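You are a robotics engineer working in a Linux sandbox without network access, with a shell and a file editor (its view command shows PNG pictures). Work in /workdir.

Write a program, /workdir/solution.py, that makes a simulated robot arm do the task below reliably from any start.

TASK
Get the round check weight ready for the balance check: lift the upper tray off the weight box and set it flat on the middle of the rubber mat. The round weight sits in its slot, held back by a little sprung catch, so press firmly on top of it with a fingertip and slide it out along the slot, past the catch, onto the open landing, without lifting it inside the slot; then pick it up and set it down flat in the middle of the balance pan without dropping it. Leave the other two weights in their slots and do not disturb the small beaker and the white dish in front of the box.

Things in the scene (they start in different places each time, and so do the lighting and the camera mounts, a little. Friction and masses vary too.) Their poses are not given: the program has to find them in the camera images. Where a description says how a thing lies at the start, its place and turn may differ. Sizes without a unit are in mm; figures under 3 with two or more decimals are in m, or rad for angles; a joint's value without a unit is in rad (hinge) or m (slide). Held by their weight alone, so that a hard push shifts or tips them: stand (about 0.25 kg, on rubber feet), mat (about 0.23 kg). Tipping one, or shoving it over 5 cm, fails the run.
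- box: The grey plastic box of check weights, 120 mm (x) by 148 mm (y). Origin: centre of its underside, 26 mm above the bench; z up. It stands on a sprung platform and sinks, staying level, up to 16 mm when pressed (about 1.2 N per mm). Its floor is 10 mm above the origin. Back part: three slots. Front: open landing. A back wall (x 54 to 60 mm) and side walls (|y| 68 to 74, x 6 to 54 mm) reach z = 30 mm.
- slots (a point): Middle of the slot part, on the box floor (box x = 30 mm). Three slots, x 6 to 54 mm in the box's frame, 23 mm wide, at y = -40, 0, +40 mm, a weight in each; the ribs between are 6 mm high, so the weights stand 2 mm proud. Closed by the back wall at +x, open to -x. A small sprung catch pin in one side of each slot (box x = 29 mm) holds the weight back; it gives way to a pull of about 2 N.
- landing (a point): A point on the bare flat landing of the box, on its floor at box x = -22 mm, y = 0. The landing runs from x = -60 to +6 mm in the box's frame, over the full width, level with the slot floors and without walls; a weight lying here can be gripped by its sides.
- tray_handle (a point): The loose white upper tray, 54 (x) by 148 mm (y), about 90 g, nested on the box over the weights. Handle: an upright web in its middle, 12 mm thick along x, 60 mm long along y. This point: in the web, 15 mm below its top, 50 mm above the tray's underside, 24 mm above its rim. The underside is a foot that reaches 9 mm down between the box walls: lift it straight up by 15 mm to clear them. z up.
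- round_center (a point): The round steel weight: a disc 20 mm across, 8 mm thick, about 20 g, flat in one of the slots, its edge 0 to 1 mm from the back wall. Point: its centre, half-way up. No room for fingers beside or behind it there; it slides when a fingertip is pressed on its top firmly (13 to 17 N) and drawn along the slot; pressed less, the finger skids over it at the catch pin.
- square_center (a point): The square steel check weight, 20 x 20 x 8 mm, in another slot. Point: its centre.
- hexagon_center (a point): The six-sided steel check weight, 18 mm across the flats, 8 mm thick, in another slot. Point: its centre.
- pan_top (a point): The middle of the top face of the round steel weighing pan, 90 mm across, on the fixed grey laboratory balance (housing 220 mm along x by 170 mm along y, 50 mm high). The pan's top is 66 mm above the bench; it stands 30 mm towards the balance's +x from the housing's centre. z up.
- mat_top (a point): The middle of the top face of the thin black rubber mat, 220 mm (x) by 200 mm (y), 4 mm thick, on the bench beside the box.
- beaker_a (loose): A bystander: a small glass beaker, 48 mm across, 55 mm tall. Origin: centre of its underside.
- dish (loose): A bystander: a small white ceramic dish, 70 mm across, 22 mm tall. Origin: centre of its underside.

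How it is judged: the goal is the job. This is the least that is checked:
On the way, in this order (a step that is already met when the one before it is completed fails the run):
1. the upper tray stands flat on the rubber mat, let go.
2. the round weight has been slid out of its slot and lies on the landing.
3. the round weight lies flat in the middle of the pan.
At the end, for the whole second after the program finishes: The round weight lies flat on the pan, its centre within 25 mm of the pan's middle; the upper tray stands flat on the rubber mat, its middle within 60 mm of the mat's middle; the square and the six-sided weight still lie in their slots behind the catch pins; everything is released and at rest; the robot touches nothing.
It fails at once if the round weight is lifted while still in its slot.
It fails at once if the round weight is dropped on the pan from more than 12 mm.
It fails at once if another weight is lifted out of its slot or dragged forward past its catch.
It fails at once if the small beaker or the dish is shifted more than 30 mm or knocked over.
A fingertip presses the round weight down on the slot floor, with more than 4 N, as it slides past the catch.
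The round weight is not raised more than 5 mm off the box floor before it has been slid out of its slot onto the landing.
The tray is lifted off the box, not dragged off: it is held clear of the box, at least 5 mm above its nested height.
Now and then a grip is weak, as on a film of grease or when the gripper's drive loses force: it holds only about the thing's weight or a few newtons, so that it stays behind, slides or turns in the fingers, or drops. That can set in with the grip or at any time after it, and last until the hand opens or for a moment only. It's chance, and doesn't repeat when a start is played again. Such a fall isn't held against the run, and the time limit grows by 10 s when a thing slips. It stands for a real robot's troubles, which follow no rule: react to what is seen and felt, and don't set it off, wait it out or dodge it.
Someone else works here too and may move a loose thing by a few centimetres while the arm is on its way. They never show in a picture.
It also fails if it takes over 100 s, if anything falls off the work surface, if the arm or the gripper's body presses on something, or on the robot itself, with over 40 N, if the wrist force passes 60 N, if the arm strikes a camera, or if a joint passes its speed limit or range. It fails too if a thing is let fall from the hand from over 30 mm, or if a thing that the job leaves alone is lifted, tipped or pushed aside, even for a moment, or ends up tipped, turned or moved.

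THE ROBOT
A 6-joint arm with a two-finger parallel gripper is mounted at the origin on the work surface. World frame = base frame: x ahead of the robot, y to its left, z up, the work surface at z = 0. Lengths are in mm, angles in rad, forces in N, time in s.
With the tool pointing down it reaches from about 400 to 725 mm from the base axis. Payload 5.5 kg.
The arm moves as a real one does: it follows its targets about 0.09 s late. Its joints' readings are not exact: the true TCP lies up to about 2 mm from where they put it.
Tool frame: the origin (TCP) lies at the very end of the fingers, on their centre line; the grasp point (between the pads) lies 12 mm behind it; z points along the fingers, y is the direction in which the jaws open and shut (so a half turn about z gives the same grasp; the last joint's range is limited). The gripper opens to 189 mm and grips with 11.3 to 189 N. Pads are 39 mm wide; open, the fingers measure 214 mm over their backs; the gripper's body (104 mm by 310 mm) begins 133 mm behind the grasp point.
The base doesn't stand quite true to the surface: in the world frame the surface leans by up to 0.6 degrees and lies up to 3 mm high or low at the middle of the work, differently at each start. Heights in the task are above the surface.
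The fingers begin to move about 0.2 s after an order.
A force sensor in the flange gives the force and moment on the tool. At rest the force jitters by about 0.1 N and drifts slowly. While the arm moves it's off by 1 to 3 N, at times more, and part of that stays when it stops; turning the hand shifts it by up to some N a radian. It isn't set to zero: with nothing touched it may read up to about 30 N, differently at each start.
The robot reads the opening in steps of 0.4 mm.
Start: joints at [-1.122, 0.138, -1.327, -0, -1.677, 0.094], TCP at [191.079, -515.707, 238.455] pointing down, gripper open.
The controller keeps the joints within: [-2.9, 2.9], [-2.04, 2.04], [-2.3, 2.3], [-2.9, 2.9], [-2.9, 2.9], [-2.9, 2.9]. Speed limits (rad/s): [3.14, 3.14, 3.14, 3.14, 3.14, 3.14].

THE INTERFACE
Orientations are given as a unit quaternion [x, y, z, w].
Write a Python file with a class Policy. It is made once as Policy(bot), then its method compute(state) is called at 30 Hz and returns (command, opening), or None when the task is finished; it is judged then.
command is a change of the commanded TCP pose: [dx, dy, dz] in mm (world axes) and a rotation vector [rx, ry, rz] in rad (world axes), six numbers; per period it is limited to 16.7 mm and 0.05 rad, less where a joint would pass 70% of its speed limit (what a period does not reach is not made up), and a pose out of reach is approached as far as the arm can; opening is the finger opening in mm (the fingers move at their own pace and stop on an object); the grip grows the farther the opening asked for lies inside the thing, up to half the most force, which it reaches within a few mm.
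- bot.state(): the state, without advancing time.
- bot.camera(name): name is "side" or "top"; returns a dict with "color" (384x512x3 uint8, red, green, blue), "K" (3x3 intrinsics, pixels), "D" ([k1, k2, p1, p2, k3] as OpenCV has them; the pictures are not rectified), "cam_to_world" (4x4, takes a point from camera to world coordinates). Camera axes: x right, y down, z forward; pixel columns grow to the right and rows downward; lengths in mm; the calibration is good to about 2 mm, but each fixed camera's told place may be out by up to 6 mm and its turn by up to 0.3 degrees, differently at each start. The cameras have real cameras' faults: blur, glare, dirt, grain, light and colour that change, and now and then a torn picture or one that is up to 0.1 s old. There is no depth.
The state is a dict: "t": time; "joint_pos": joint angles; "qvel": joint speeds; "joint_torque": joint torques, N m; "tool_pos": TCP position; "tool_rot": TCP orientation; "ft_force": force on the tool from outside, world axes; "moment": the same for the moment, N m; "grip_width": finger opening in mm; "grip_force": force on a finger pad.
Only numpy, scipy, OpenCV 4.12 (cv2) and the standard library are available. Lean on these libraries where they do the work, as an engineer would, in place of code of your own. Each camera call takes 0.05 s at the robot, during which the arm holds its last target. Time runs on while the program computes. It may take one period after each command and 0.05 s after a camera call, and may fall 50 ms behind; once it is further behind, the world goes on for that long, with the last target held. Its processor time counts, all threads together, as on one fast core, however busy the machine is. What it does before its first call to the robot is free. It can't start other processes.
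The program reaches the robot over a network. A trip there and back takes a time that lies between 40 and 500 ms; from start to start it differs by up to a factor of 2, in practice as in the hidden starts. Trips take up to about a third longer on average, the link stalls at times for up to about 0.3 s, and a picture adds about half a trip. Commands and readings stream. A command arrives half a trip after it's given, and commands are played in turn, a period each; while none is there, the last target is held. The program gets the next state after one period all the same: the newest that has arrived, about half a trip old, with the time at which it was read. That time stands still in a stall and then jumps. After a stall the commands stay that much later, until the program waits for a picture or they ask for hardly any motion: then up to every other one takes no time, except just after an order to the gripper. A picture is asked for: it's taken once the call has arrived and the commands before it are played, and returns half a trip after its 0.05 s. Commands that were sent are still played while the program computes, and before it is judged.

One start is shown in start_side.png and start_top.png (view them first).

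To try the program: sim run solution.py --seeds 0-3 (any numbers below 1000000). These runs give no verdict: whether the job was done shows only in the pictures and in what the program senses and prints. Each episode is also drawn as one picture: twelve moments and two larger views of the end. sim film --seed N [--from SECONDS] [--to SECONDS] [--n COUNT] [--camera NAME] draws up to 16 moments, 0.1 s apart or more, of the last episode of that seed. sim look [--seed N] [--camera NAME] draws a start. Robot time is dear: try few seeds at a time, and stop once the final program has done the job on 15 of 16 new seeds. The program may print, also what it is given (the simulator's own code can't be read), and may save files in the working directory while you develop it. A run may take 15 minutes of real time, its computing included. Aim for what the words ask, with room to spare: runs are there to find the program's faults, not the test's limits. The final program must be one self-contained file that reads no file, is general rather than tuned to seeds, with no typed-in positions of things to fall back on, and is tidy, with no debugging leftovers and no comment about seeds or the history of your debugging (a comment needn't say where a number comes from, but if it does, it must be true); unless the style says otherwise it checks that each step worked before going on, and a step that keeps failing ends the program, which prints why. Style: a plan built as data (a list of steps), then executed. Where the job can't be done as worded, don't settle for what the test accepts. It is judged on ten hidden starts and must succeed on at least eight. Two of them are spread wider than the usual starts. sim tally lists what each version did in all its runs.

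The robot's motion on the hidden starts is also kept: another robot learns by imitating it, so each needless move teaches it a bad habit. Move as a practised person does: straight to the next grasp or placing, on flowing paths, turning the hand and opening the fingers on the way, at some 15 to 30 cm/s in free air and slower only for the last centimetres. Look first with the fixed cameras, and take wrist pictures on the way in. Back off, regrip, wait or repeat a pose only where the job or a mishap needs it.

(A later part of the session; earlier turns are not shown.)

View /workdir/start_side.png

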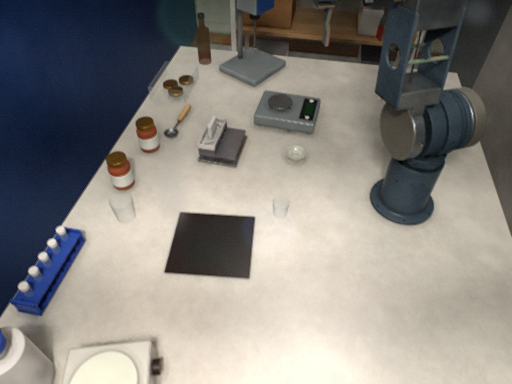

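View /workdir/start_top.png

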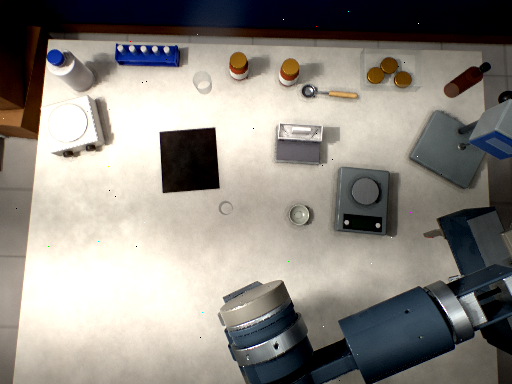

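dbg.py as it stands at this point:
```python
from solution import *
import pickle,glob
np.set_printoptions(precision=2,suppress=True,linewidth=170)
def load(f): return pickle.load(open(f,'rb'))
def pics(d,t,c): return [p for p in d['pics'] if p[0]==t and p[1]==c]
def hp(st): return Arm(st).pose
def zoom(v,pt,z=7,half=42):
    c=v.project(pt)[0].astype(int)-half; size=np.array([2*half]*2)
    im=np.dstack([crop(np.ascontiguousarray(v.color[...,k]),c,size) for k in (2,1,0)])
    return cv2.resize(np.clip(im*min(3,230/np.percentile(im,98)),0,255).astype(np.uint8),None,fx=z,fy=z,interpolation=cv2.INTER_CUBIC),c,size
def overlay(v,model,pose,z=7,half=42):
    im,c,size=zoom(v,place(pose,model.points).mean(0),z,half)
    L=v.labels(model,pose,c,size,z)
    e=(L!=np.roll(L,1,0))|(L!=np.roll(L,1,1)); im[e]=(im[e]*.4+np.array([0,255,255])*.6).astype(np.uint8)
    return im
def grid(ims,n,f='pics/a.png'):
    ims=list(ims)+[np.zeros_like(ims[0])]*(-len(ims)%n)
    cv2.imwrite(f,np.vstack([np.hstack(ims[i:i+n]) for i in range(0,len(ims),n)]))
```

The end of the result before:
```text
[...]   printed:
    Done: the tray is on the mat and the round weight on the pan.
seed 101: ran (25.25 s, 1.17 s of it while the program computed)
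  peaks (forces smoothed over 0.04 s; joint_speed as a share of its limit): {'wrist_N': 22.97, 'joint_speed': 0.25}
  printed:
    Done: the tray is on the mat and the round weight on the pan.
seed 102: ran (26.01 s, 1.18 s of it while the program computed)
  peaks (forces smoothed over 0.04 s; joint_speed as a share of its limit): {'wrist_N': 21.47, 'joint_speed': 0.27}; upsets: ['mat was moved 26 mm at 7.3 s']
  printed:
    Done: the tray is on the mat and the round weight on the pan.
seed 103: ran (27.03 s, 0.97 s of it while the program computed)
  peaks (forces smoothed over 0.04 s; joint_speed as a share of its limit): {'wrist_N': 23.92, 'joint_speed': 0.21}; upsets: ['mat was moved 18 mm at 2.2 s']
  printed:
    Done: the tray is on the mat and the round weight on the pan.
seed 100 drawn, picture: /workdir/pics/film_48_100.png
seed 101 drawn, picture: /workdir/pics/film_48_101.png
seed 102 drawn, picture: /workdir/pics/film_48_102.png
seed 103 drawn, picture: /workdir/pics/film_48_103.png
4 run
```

```bash
cd /workdir && cat > ends.py <<'E'
import cv2,sys,numpy as np,glob
ims=[]
for f in sys.argv[1:]:
    im=cv2.imread(f)[675:]; a=im[110:300,130:480]; b=im[140:410,720:1020]
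    a=cv2.resize(a,None,fx=540/190,fy=540/190,interpolation=cv2.INTER_CUBIC); b=cv2.resize(b,None,fx=2,fy=2,interpolation=cv2.INTER_CUBIC)
    r=np.hstack([a,b]); cv2.putText(r,f[-7:-4],(5,25),0,.9,(0,255,255),2); ims.append(r)
cv2.imwrite('pics/a.png',np.vstack(ims))
E
python3 ends.py pics/film_48_10[0-3].png
```

View /workdir/pics/a.png

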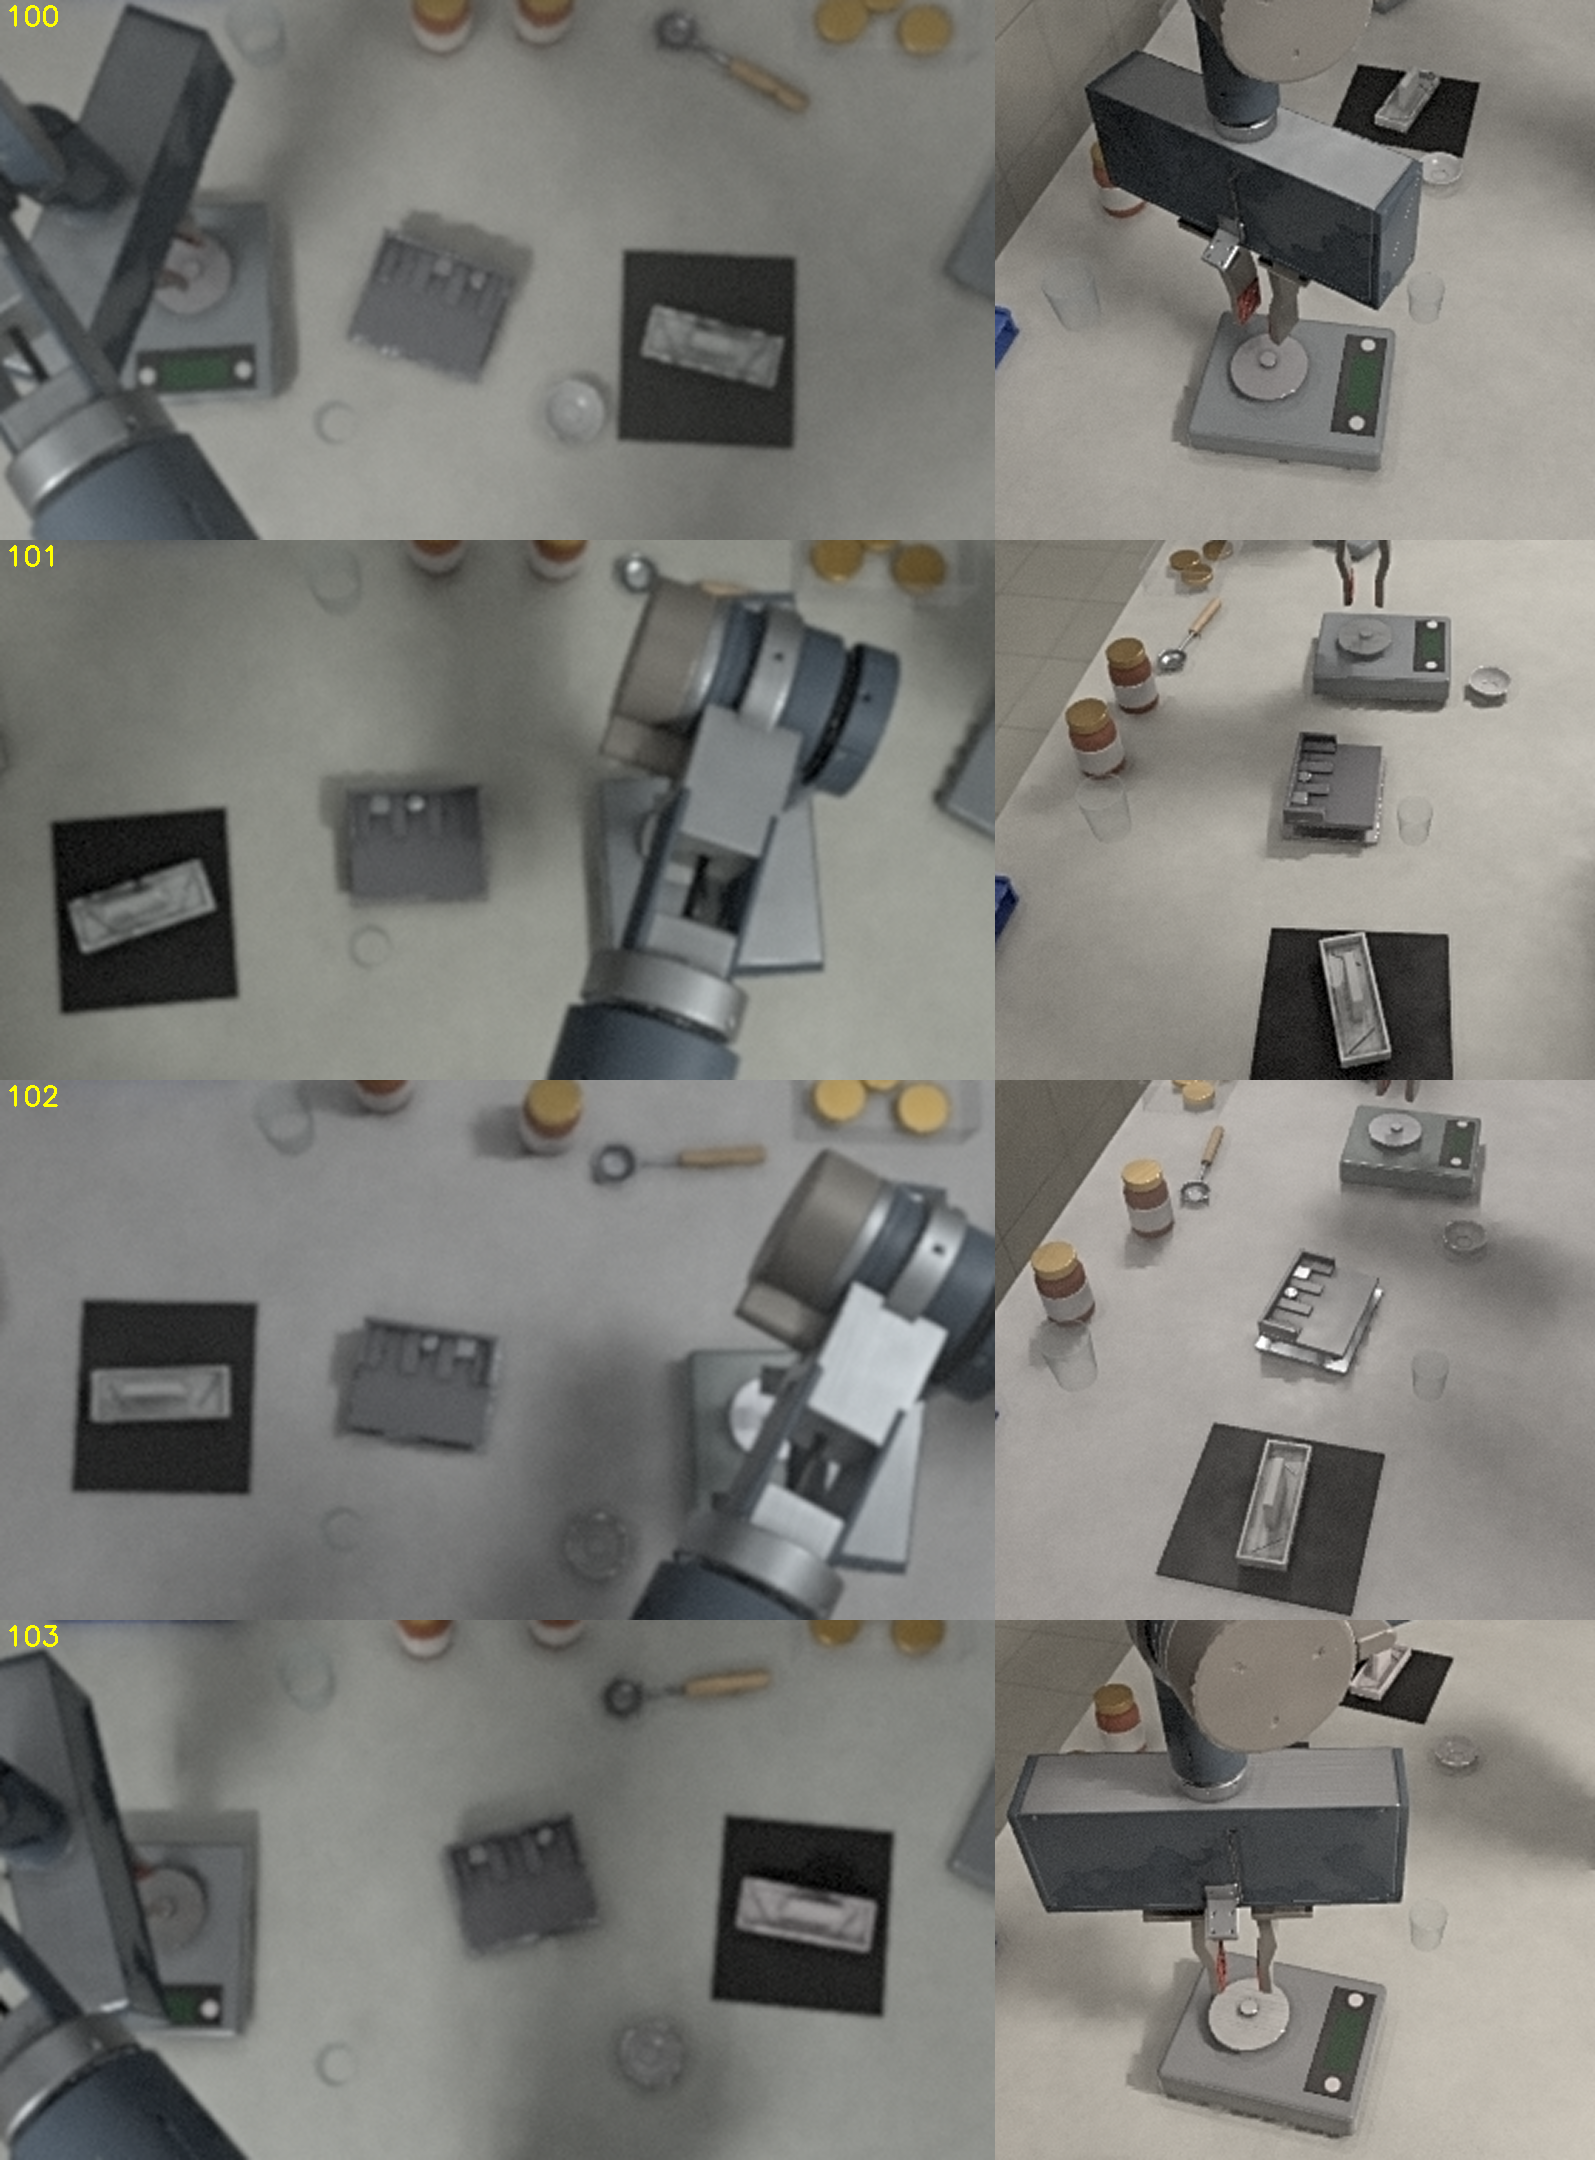

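```bash
cd /workdir && sim run solution.py --seeds 104-107 | tee b2.txt | grep -v "printed\|drawn" | sed 's/(forces[^)]*)//'; python3 ends.py $(grep -o '/workdir/pics/film.*png' b2.txt)
```

View /workdir/pics/a.png

```text
seed 104: ran (26.82 s, 0.93 s of it while the program computed)
  peaks : {'wrist_N': 20.89, 'joint_speed': 0.29}
    Done: the tray is on the mat and the round weight on the pan.
seed 105: ran (29.86 s, 1.14 s of it while the program computed)
  peaks : {'wrist_N': 22.59, 'joint_speed': 0.22}; upsets: ['mat was moved 29 mm at 7.8 s']
    Could not set it on the pan: it slipped from the fingers.
    Done: the tray is on the mat and the round weight on the pan.
seed 106: ran (25.81 s, 1.17 s of it while the program computed)
  peaks : {'wrist_N': 22.71, 'joint_speed': 0.24}
    Done: the tray is on the mat and the round weight on the pan.
seed 107: ran (25.37 s, 0.82 s of it while the program computed)
  peaks : {'wrist_N': 23.29, 'joint_speed': 0.22}
    Done: the tray is on the mat and the round weight on the pan.
4 run
```

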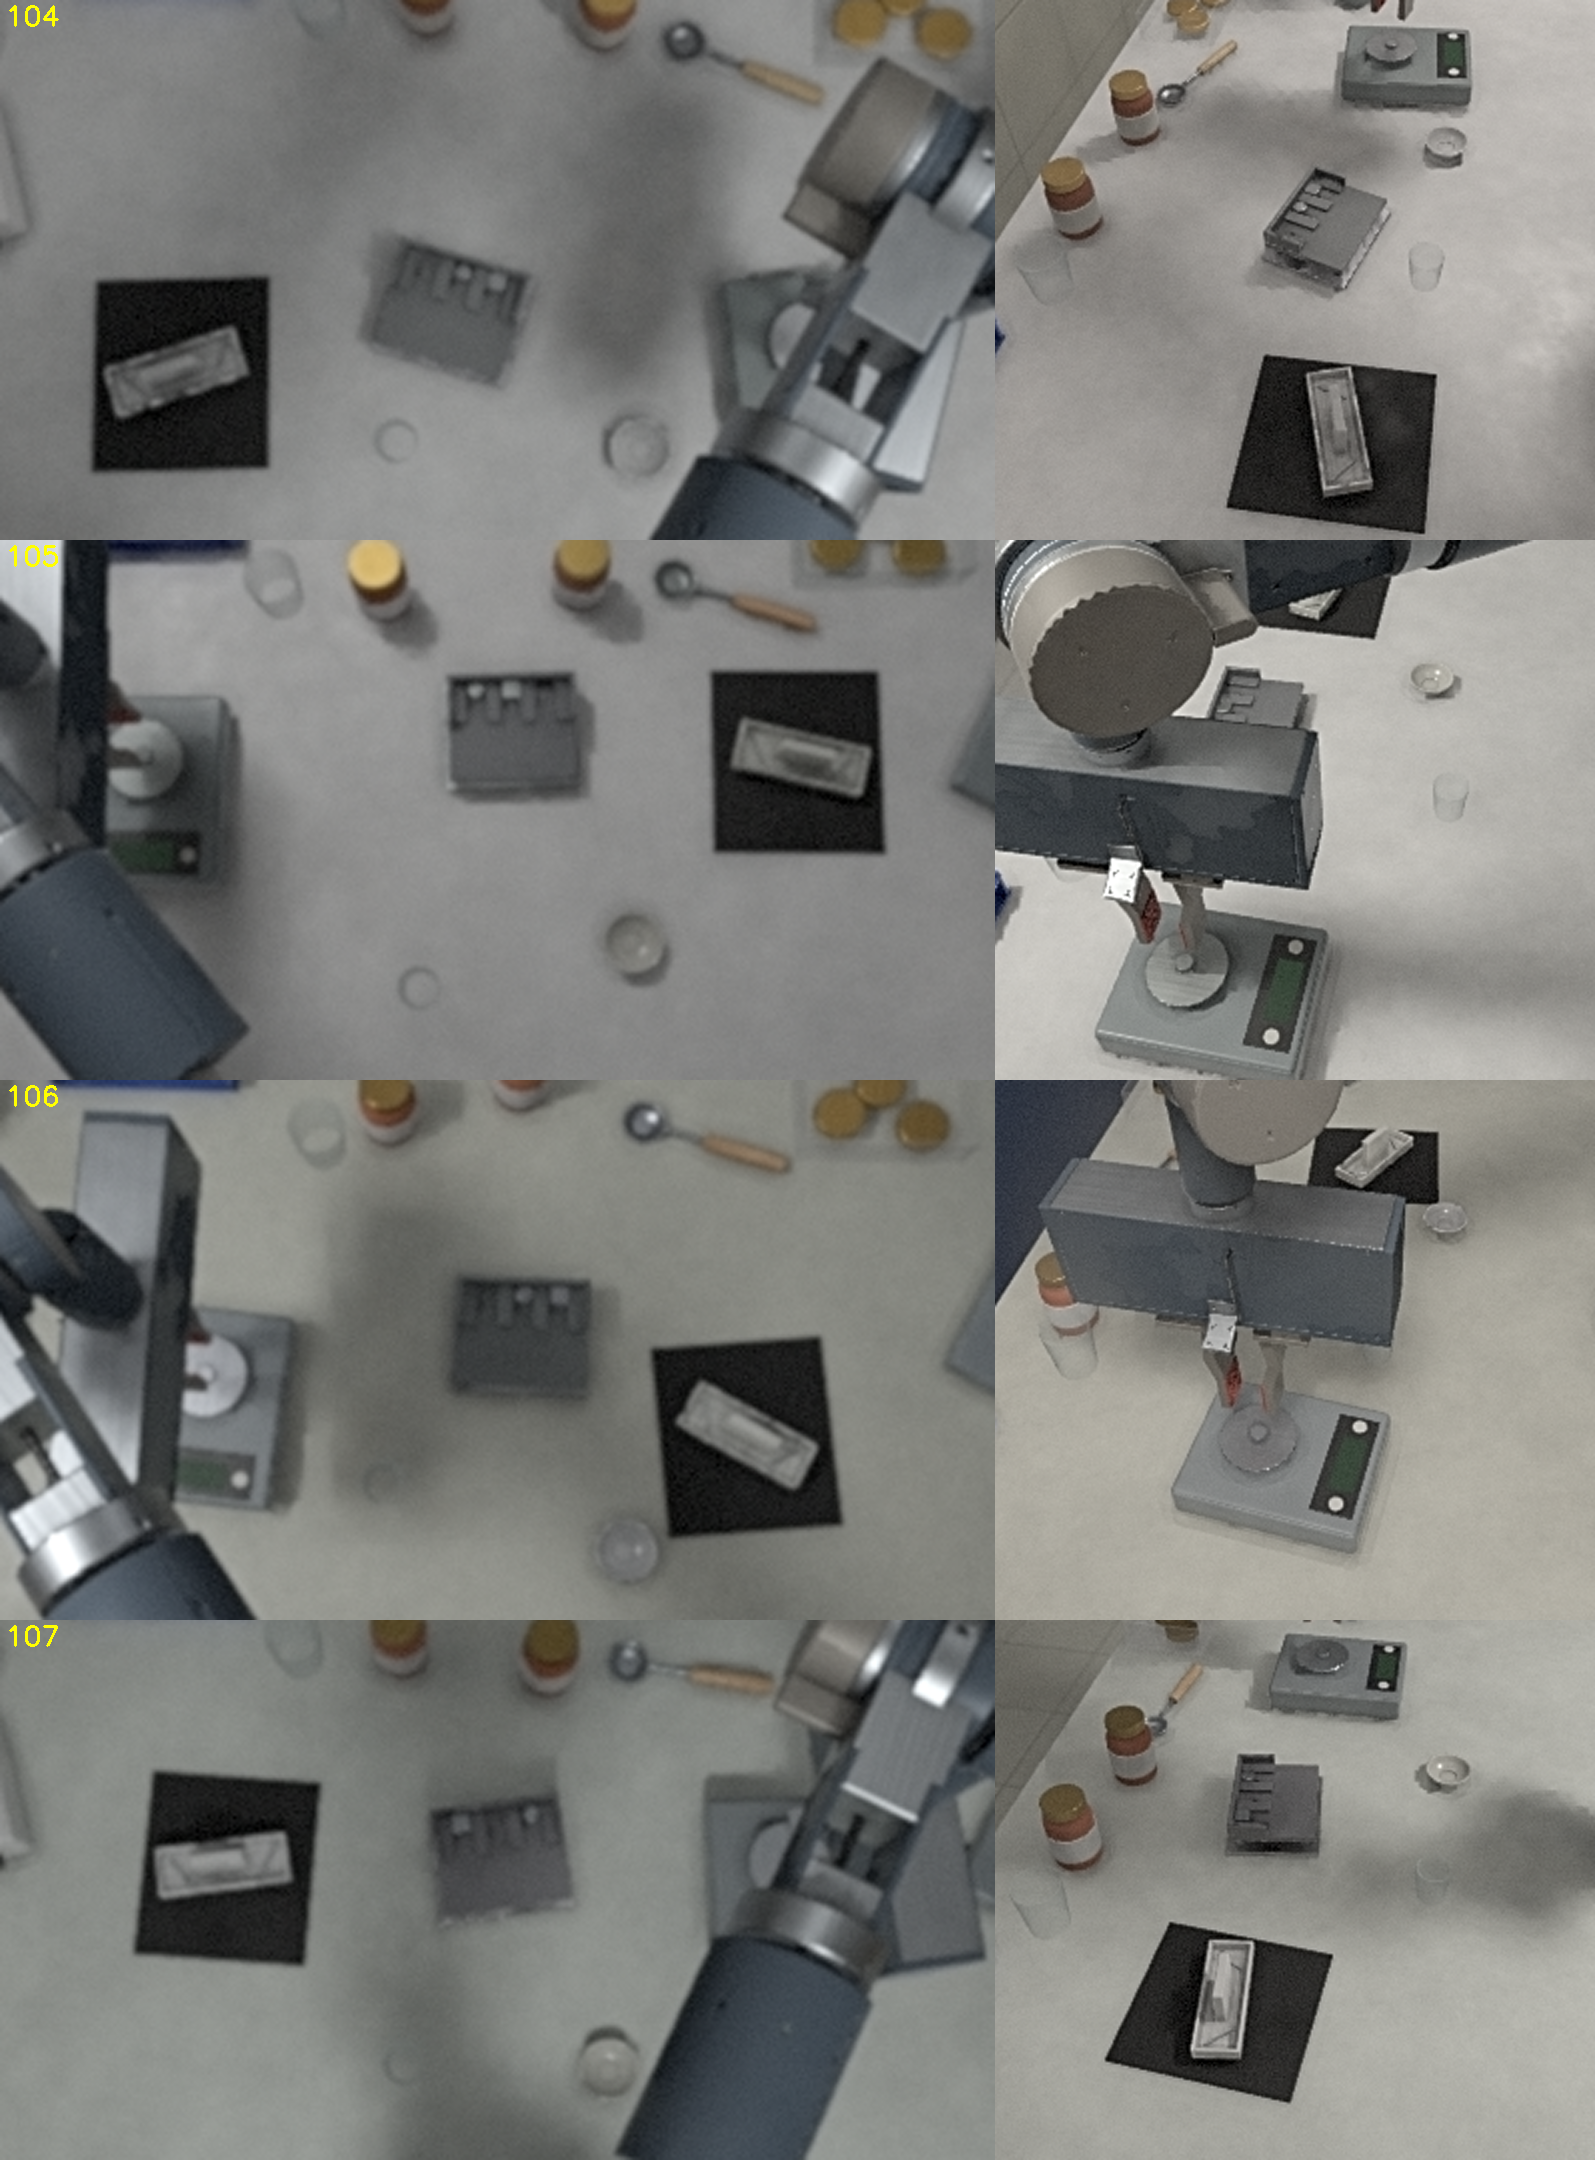

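```bash
cd /workdir && sim film --seed 105 --from 19.5 --to 27 --n 16 --camera side; sim tally | tail -2
```

```text
picture: /workdir/pics/part_2_105.png
version 16, dev.py: 1 runs, on seeds 19; peak wrist force 19 N, highest fall 10 mm, largest shift of a thing to be left alone 0 mm
version 17, solution.py as it stands: 8 runs, on seeds 100-107; peak wrist force 24 N, highest fall 1 mm, largest shift of a thing to be left alone 0 mm
```

View /workdir/pics/part_2_105.png

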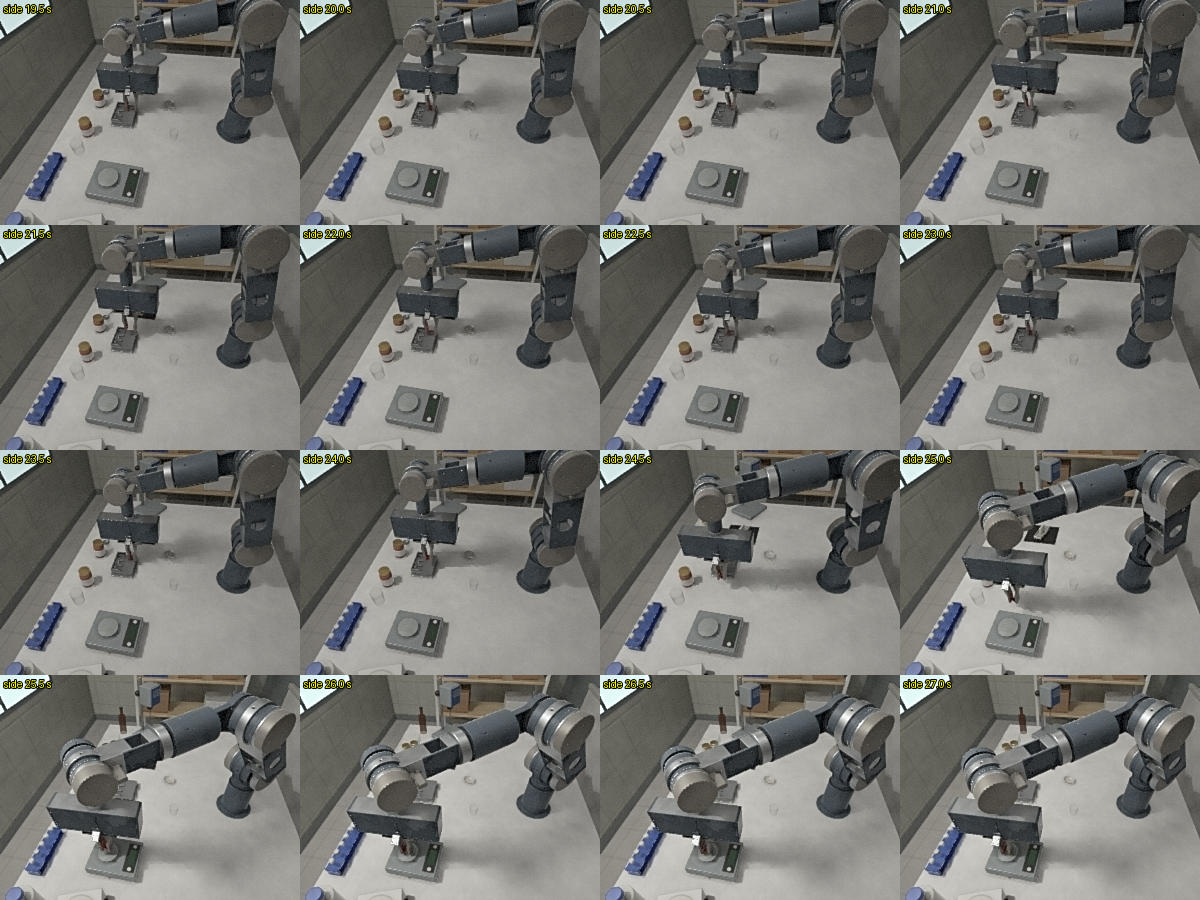

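```bash
cd /workdir && sim run solution.py --seeds 108-111 | tee b3.txt | grep -v "printed\|drawn" | sed 's/(forces[^)]*)//'; python3 ends.py $(grep -o '/workdir/pics/film.*png' b3.txt)
```

View /workdir/pics/a.png

```text
seed 108: ran (24.92 s, 0.85 s of it while the program computed)
  peaks : {'wrist_N': 22.23, 'joint_speed': 0.24}; upsets: ['mat was moved 27 mm at 6.9 s']
    Done: the tray is on the mat and the round weight on the pan.
seed 109: ran (27.02 s, 1.12 s of it while the program computed)
  peaks : {'wrist_N': 20.33, 'joint_speed': 0.24}
    Done: the tray is on the mat and the round weight on the pan.
seed 110: ran (25.21 s, 0.91 s of it while the program computed)
  peaks : {'wrist_N': 26.01, 'joint_speed': 0.24}
    Done: the tray is on the mat and the round weight on the pan.
seed 111: ran (26.72 s, 1.14 s of it while the program computed)
  peaks : {'wrist_N': 24.86, 'joint_speed': 0.22}
    Done: the tray is on the mat and the round weight on the pan.
4 run
```

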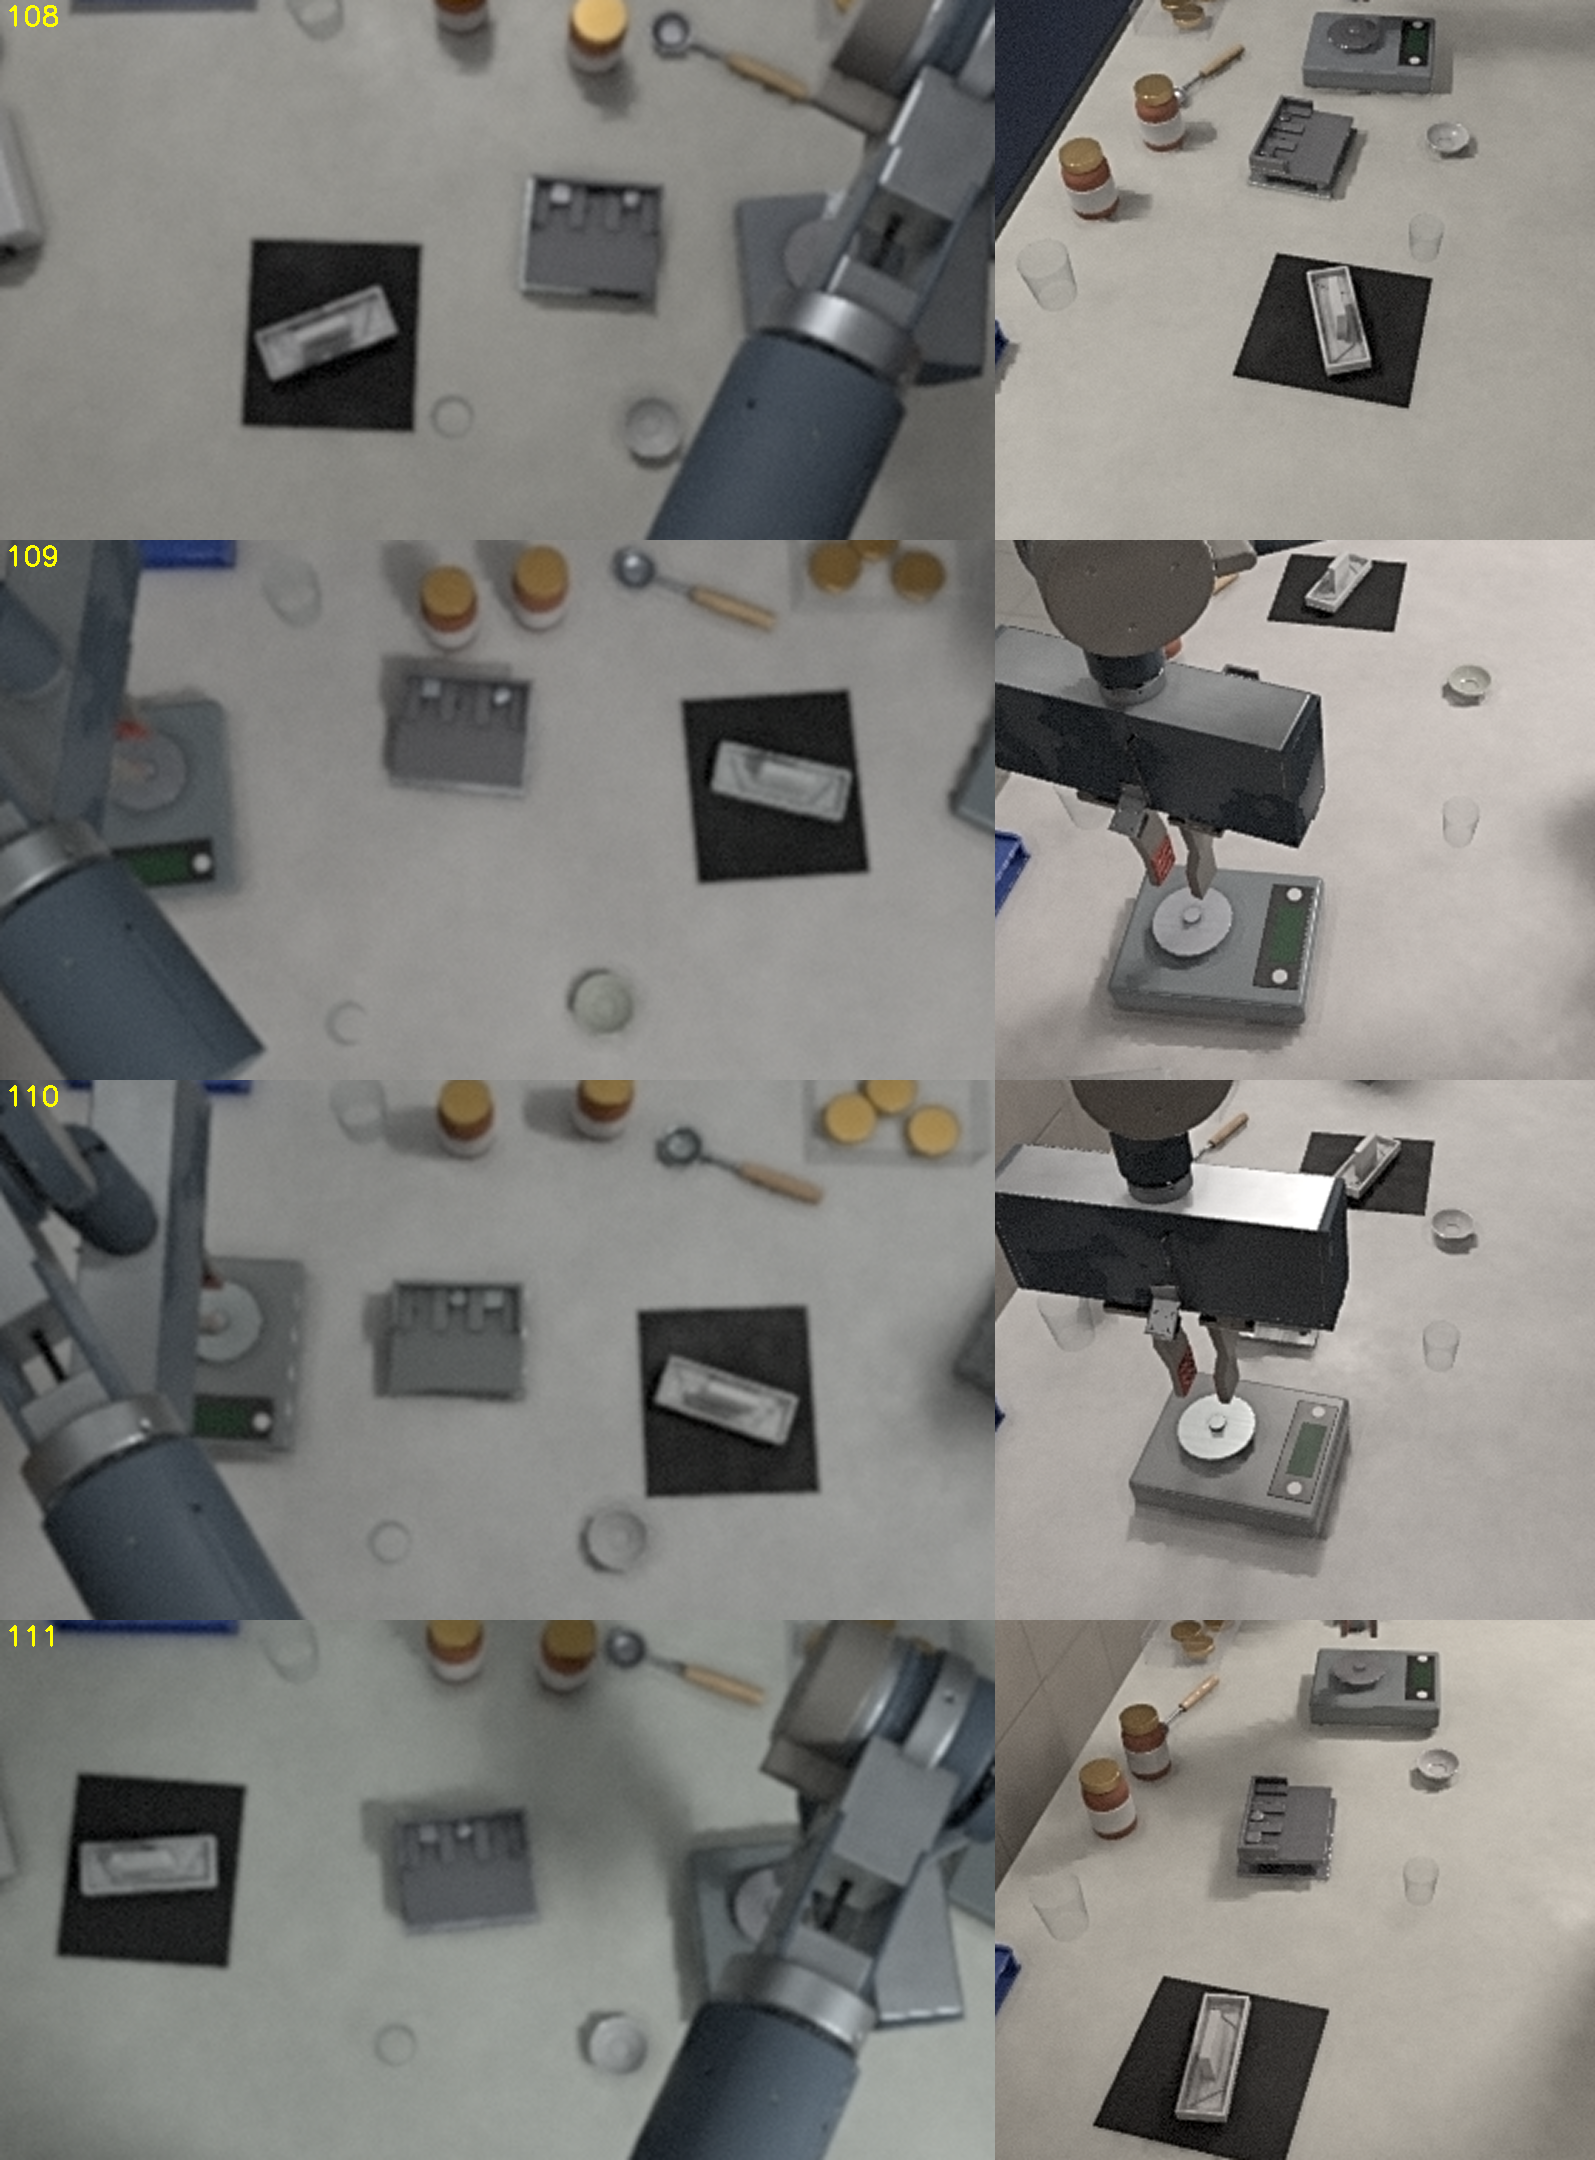

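```bash
cd /workdir && sim run solution.py --seeds 112-115 | tee b4.txt | grep -v "printed\|drawn" | sed 's/(forces[^)]*)//'; python3 ends.py $(grep -o '/workdir/pics/film.*png' b4.txt); sim tally
```

View /workdir/pics/a.png

```text
seed 112: ran (25.64 s, 0.95 s of it while the program computed)
  peaks : {'wrist_N': 23.95, 'joint_speed': 0.3}
    Done: the tray is on the mat and the round weight on the pan.
seed 113: ran (24.98 s, 0.92 s of it while the program computed)
  peaks : {'wrist_N': 20.9, 'joint_speed': 0.24}
    Done: the tray is on the mat and the round weight on the pan.
seed 114: ran (26.42 s, 1.09 s of it while the program computed)
  peaks : {'wrist_N': 22.21, 'joint_speed': 0.23}
    Done: the tray is on the mat and the round weight on the pan.
seed 115: ran (26.82 s, 1.07 s of it while the program computed)
  peaks : {'wrist_N': 24.36, 'joint_speed': 0.21}
    Done: the tray is on the mat and the round weight on the pan.
4 run
versions 1-5: 22 runs
version 6, dev.py: 4 runs, on seeds 6,9,12-13; peak wrist force 25 N, highest fall 4 mm, largest shift of a thing to be left alone 0 mm
version 7, dev.py: 2 runs, on seeds 8,12; peak wrist force 8 N, highest fall 69 mm, largest shift of a thing to be left alone 0 mm
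version 8, dev.py: 2 runs, on seeds 14-15; peak wrist force 61 N, highest fall 68 mm, largest shift of a thing to be left alone 0 mm
version 9, dev.py: 4 runs, on seeds 8,12,14-15; peak wrist force 28 N, highest fall 0 mm, largest shift of a thing to be left alone 0 mm
version 10, dev.py: 4 runs, on seeds 16-19; peak wrist force 27 N, highest fall 0 mm, largest shift of a thing to be left alone 0 mm
version 11, dev.py: 1 runs, on seeds 17; peak wrist force 17 N, highest fall 59 mm, largest shift of a thing to be left alone 0 mm
version 12, dev.py: 1 runs, on seeds 19; peak wrist force 7 N, highest fall 41 mm, largest shift of a thing to be left alone 0 mm
version 13, dev.py: 1 runs, on seeds 17; peak wrist force 62 N, highest fall 33 mm, largest shift of a thing to be left alone 0 mm
version 14, dev.py: 1 runs, on seeds 19; peak wrist force 22 N, highest fall 13 mm, largest shift of a thing to be left alone 0 mm
version 15, dev.py: 1 runs, on seeds 17; peak wrist force 23 N, highest fall 31 mm, largest shift of a thing to be left alone 0 mm
version 16, dev.py: 1 runs, on seeds 19; peak wrist force 19 N, highest fall 10 mm, largest shift of a thing to be left alone 0 mm
version 17, solution.py as it stands: 16 runs, on seeds 100-115; peak wrist force 26 N, highest fall 1 mm, largest shift of a thing to be left alone 0 mm
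```

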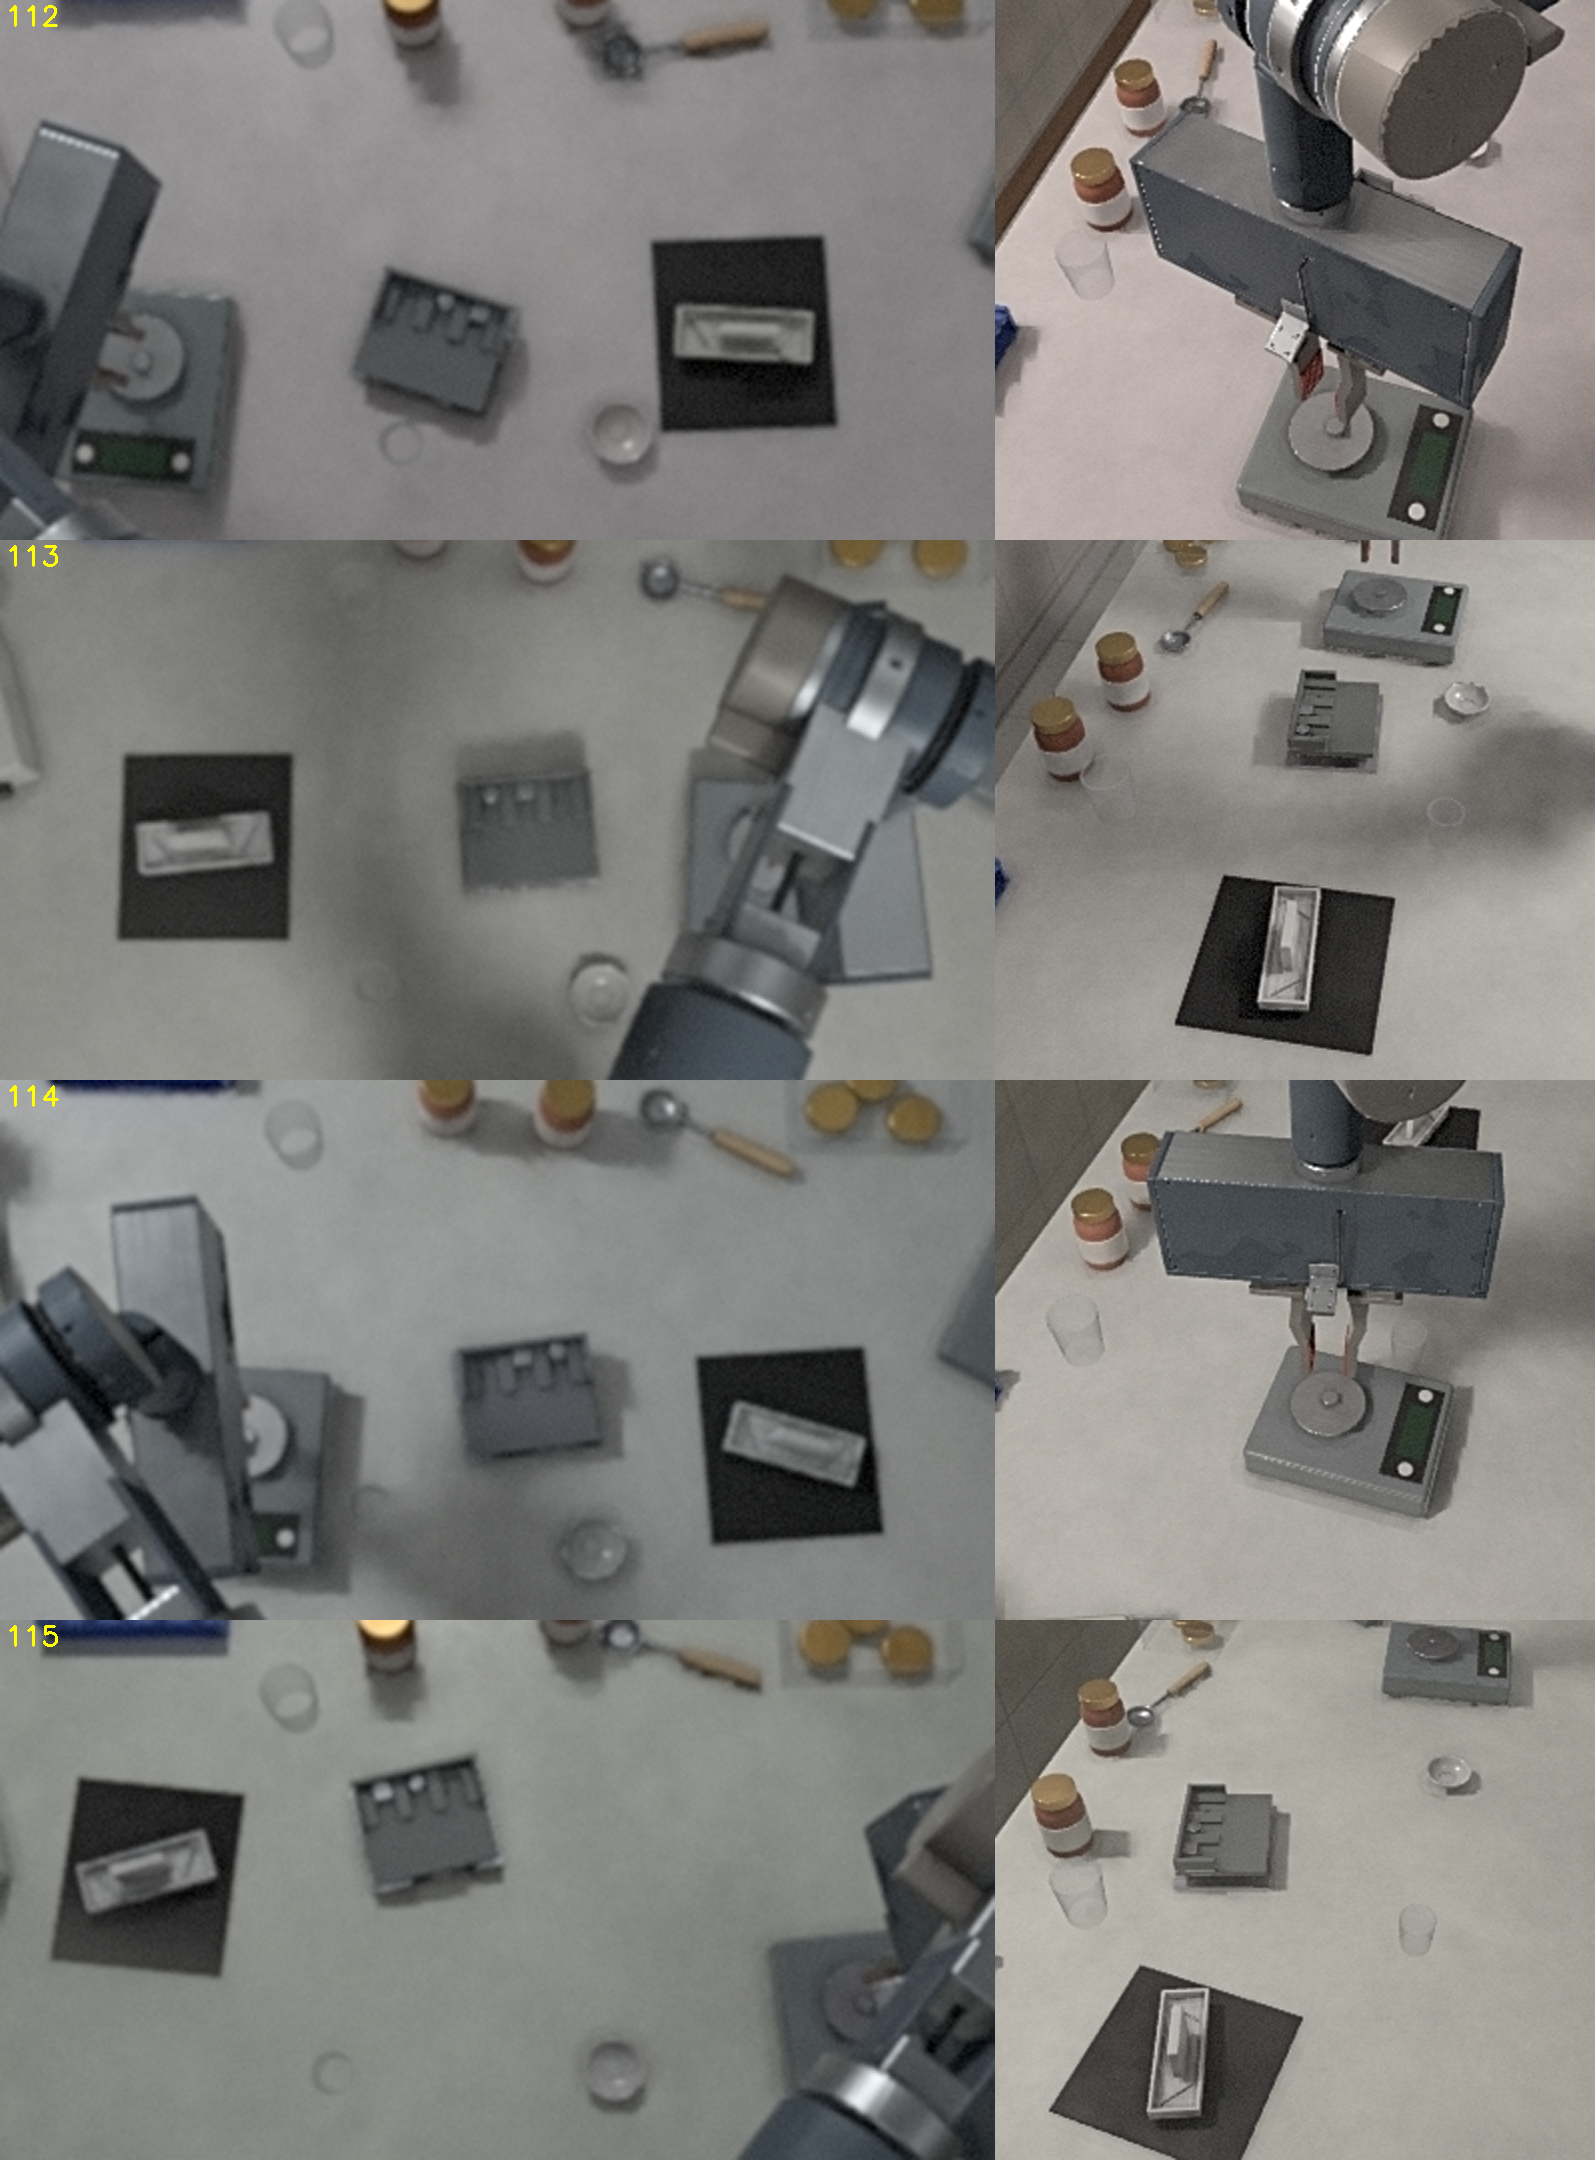

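```bash
cd /workdir && cmp solution.py v_final1.py && echo same; grep -nE "print\(|seed|open\(\"|pickle|TODO|^import|^from" solution.py; wc -l solution.py
```

```text
same
7:from collections import Counter, deque, namedtuple
8:from contextlib import suppress
9:from itertools import chain, product
11:import cv2
12:import numpy as np
13:from scipy.ndimage import map_coordinates, uniform_filter1d
14:from scipy.optimize import least_squares
15:from scipy.spatial.transform import Rotation
16:from scipy.special import ndtr
17:from scipy.stats import theilslopes
1017:                print(f"Could not {step.aim}: {mishap}.")
1023:                print(f"Giving up: {mishap}.")
1027:        print("Done: the tray is on the mat and the round weight on the pan.")
1027 solution.py
```

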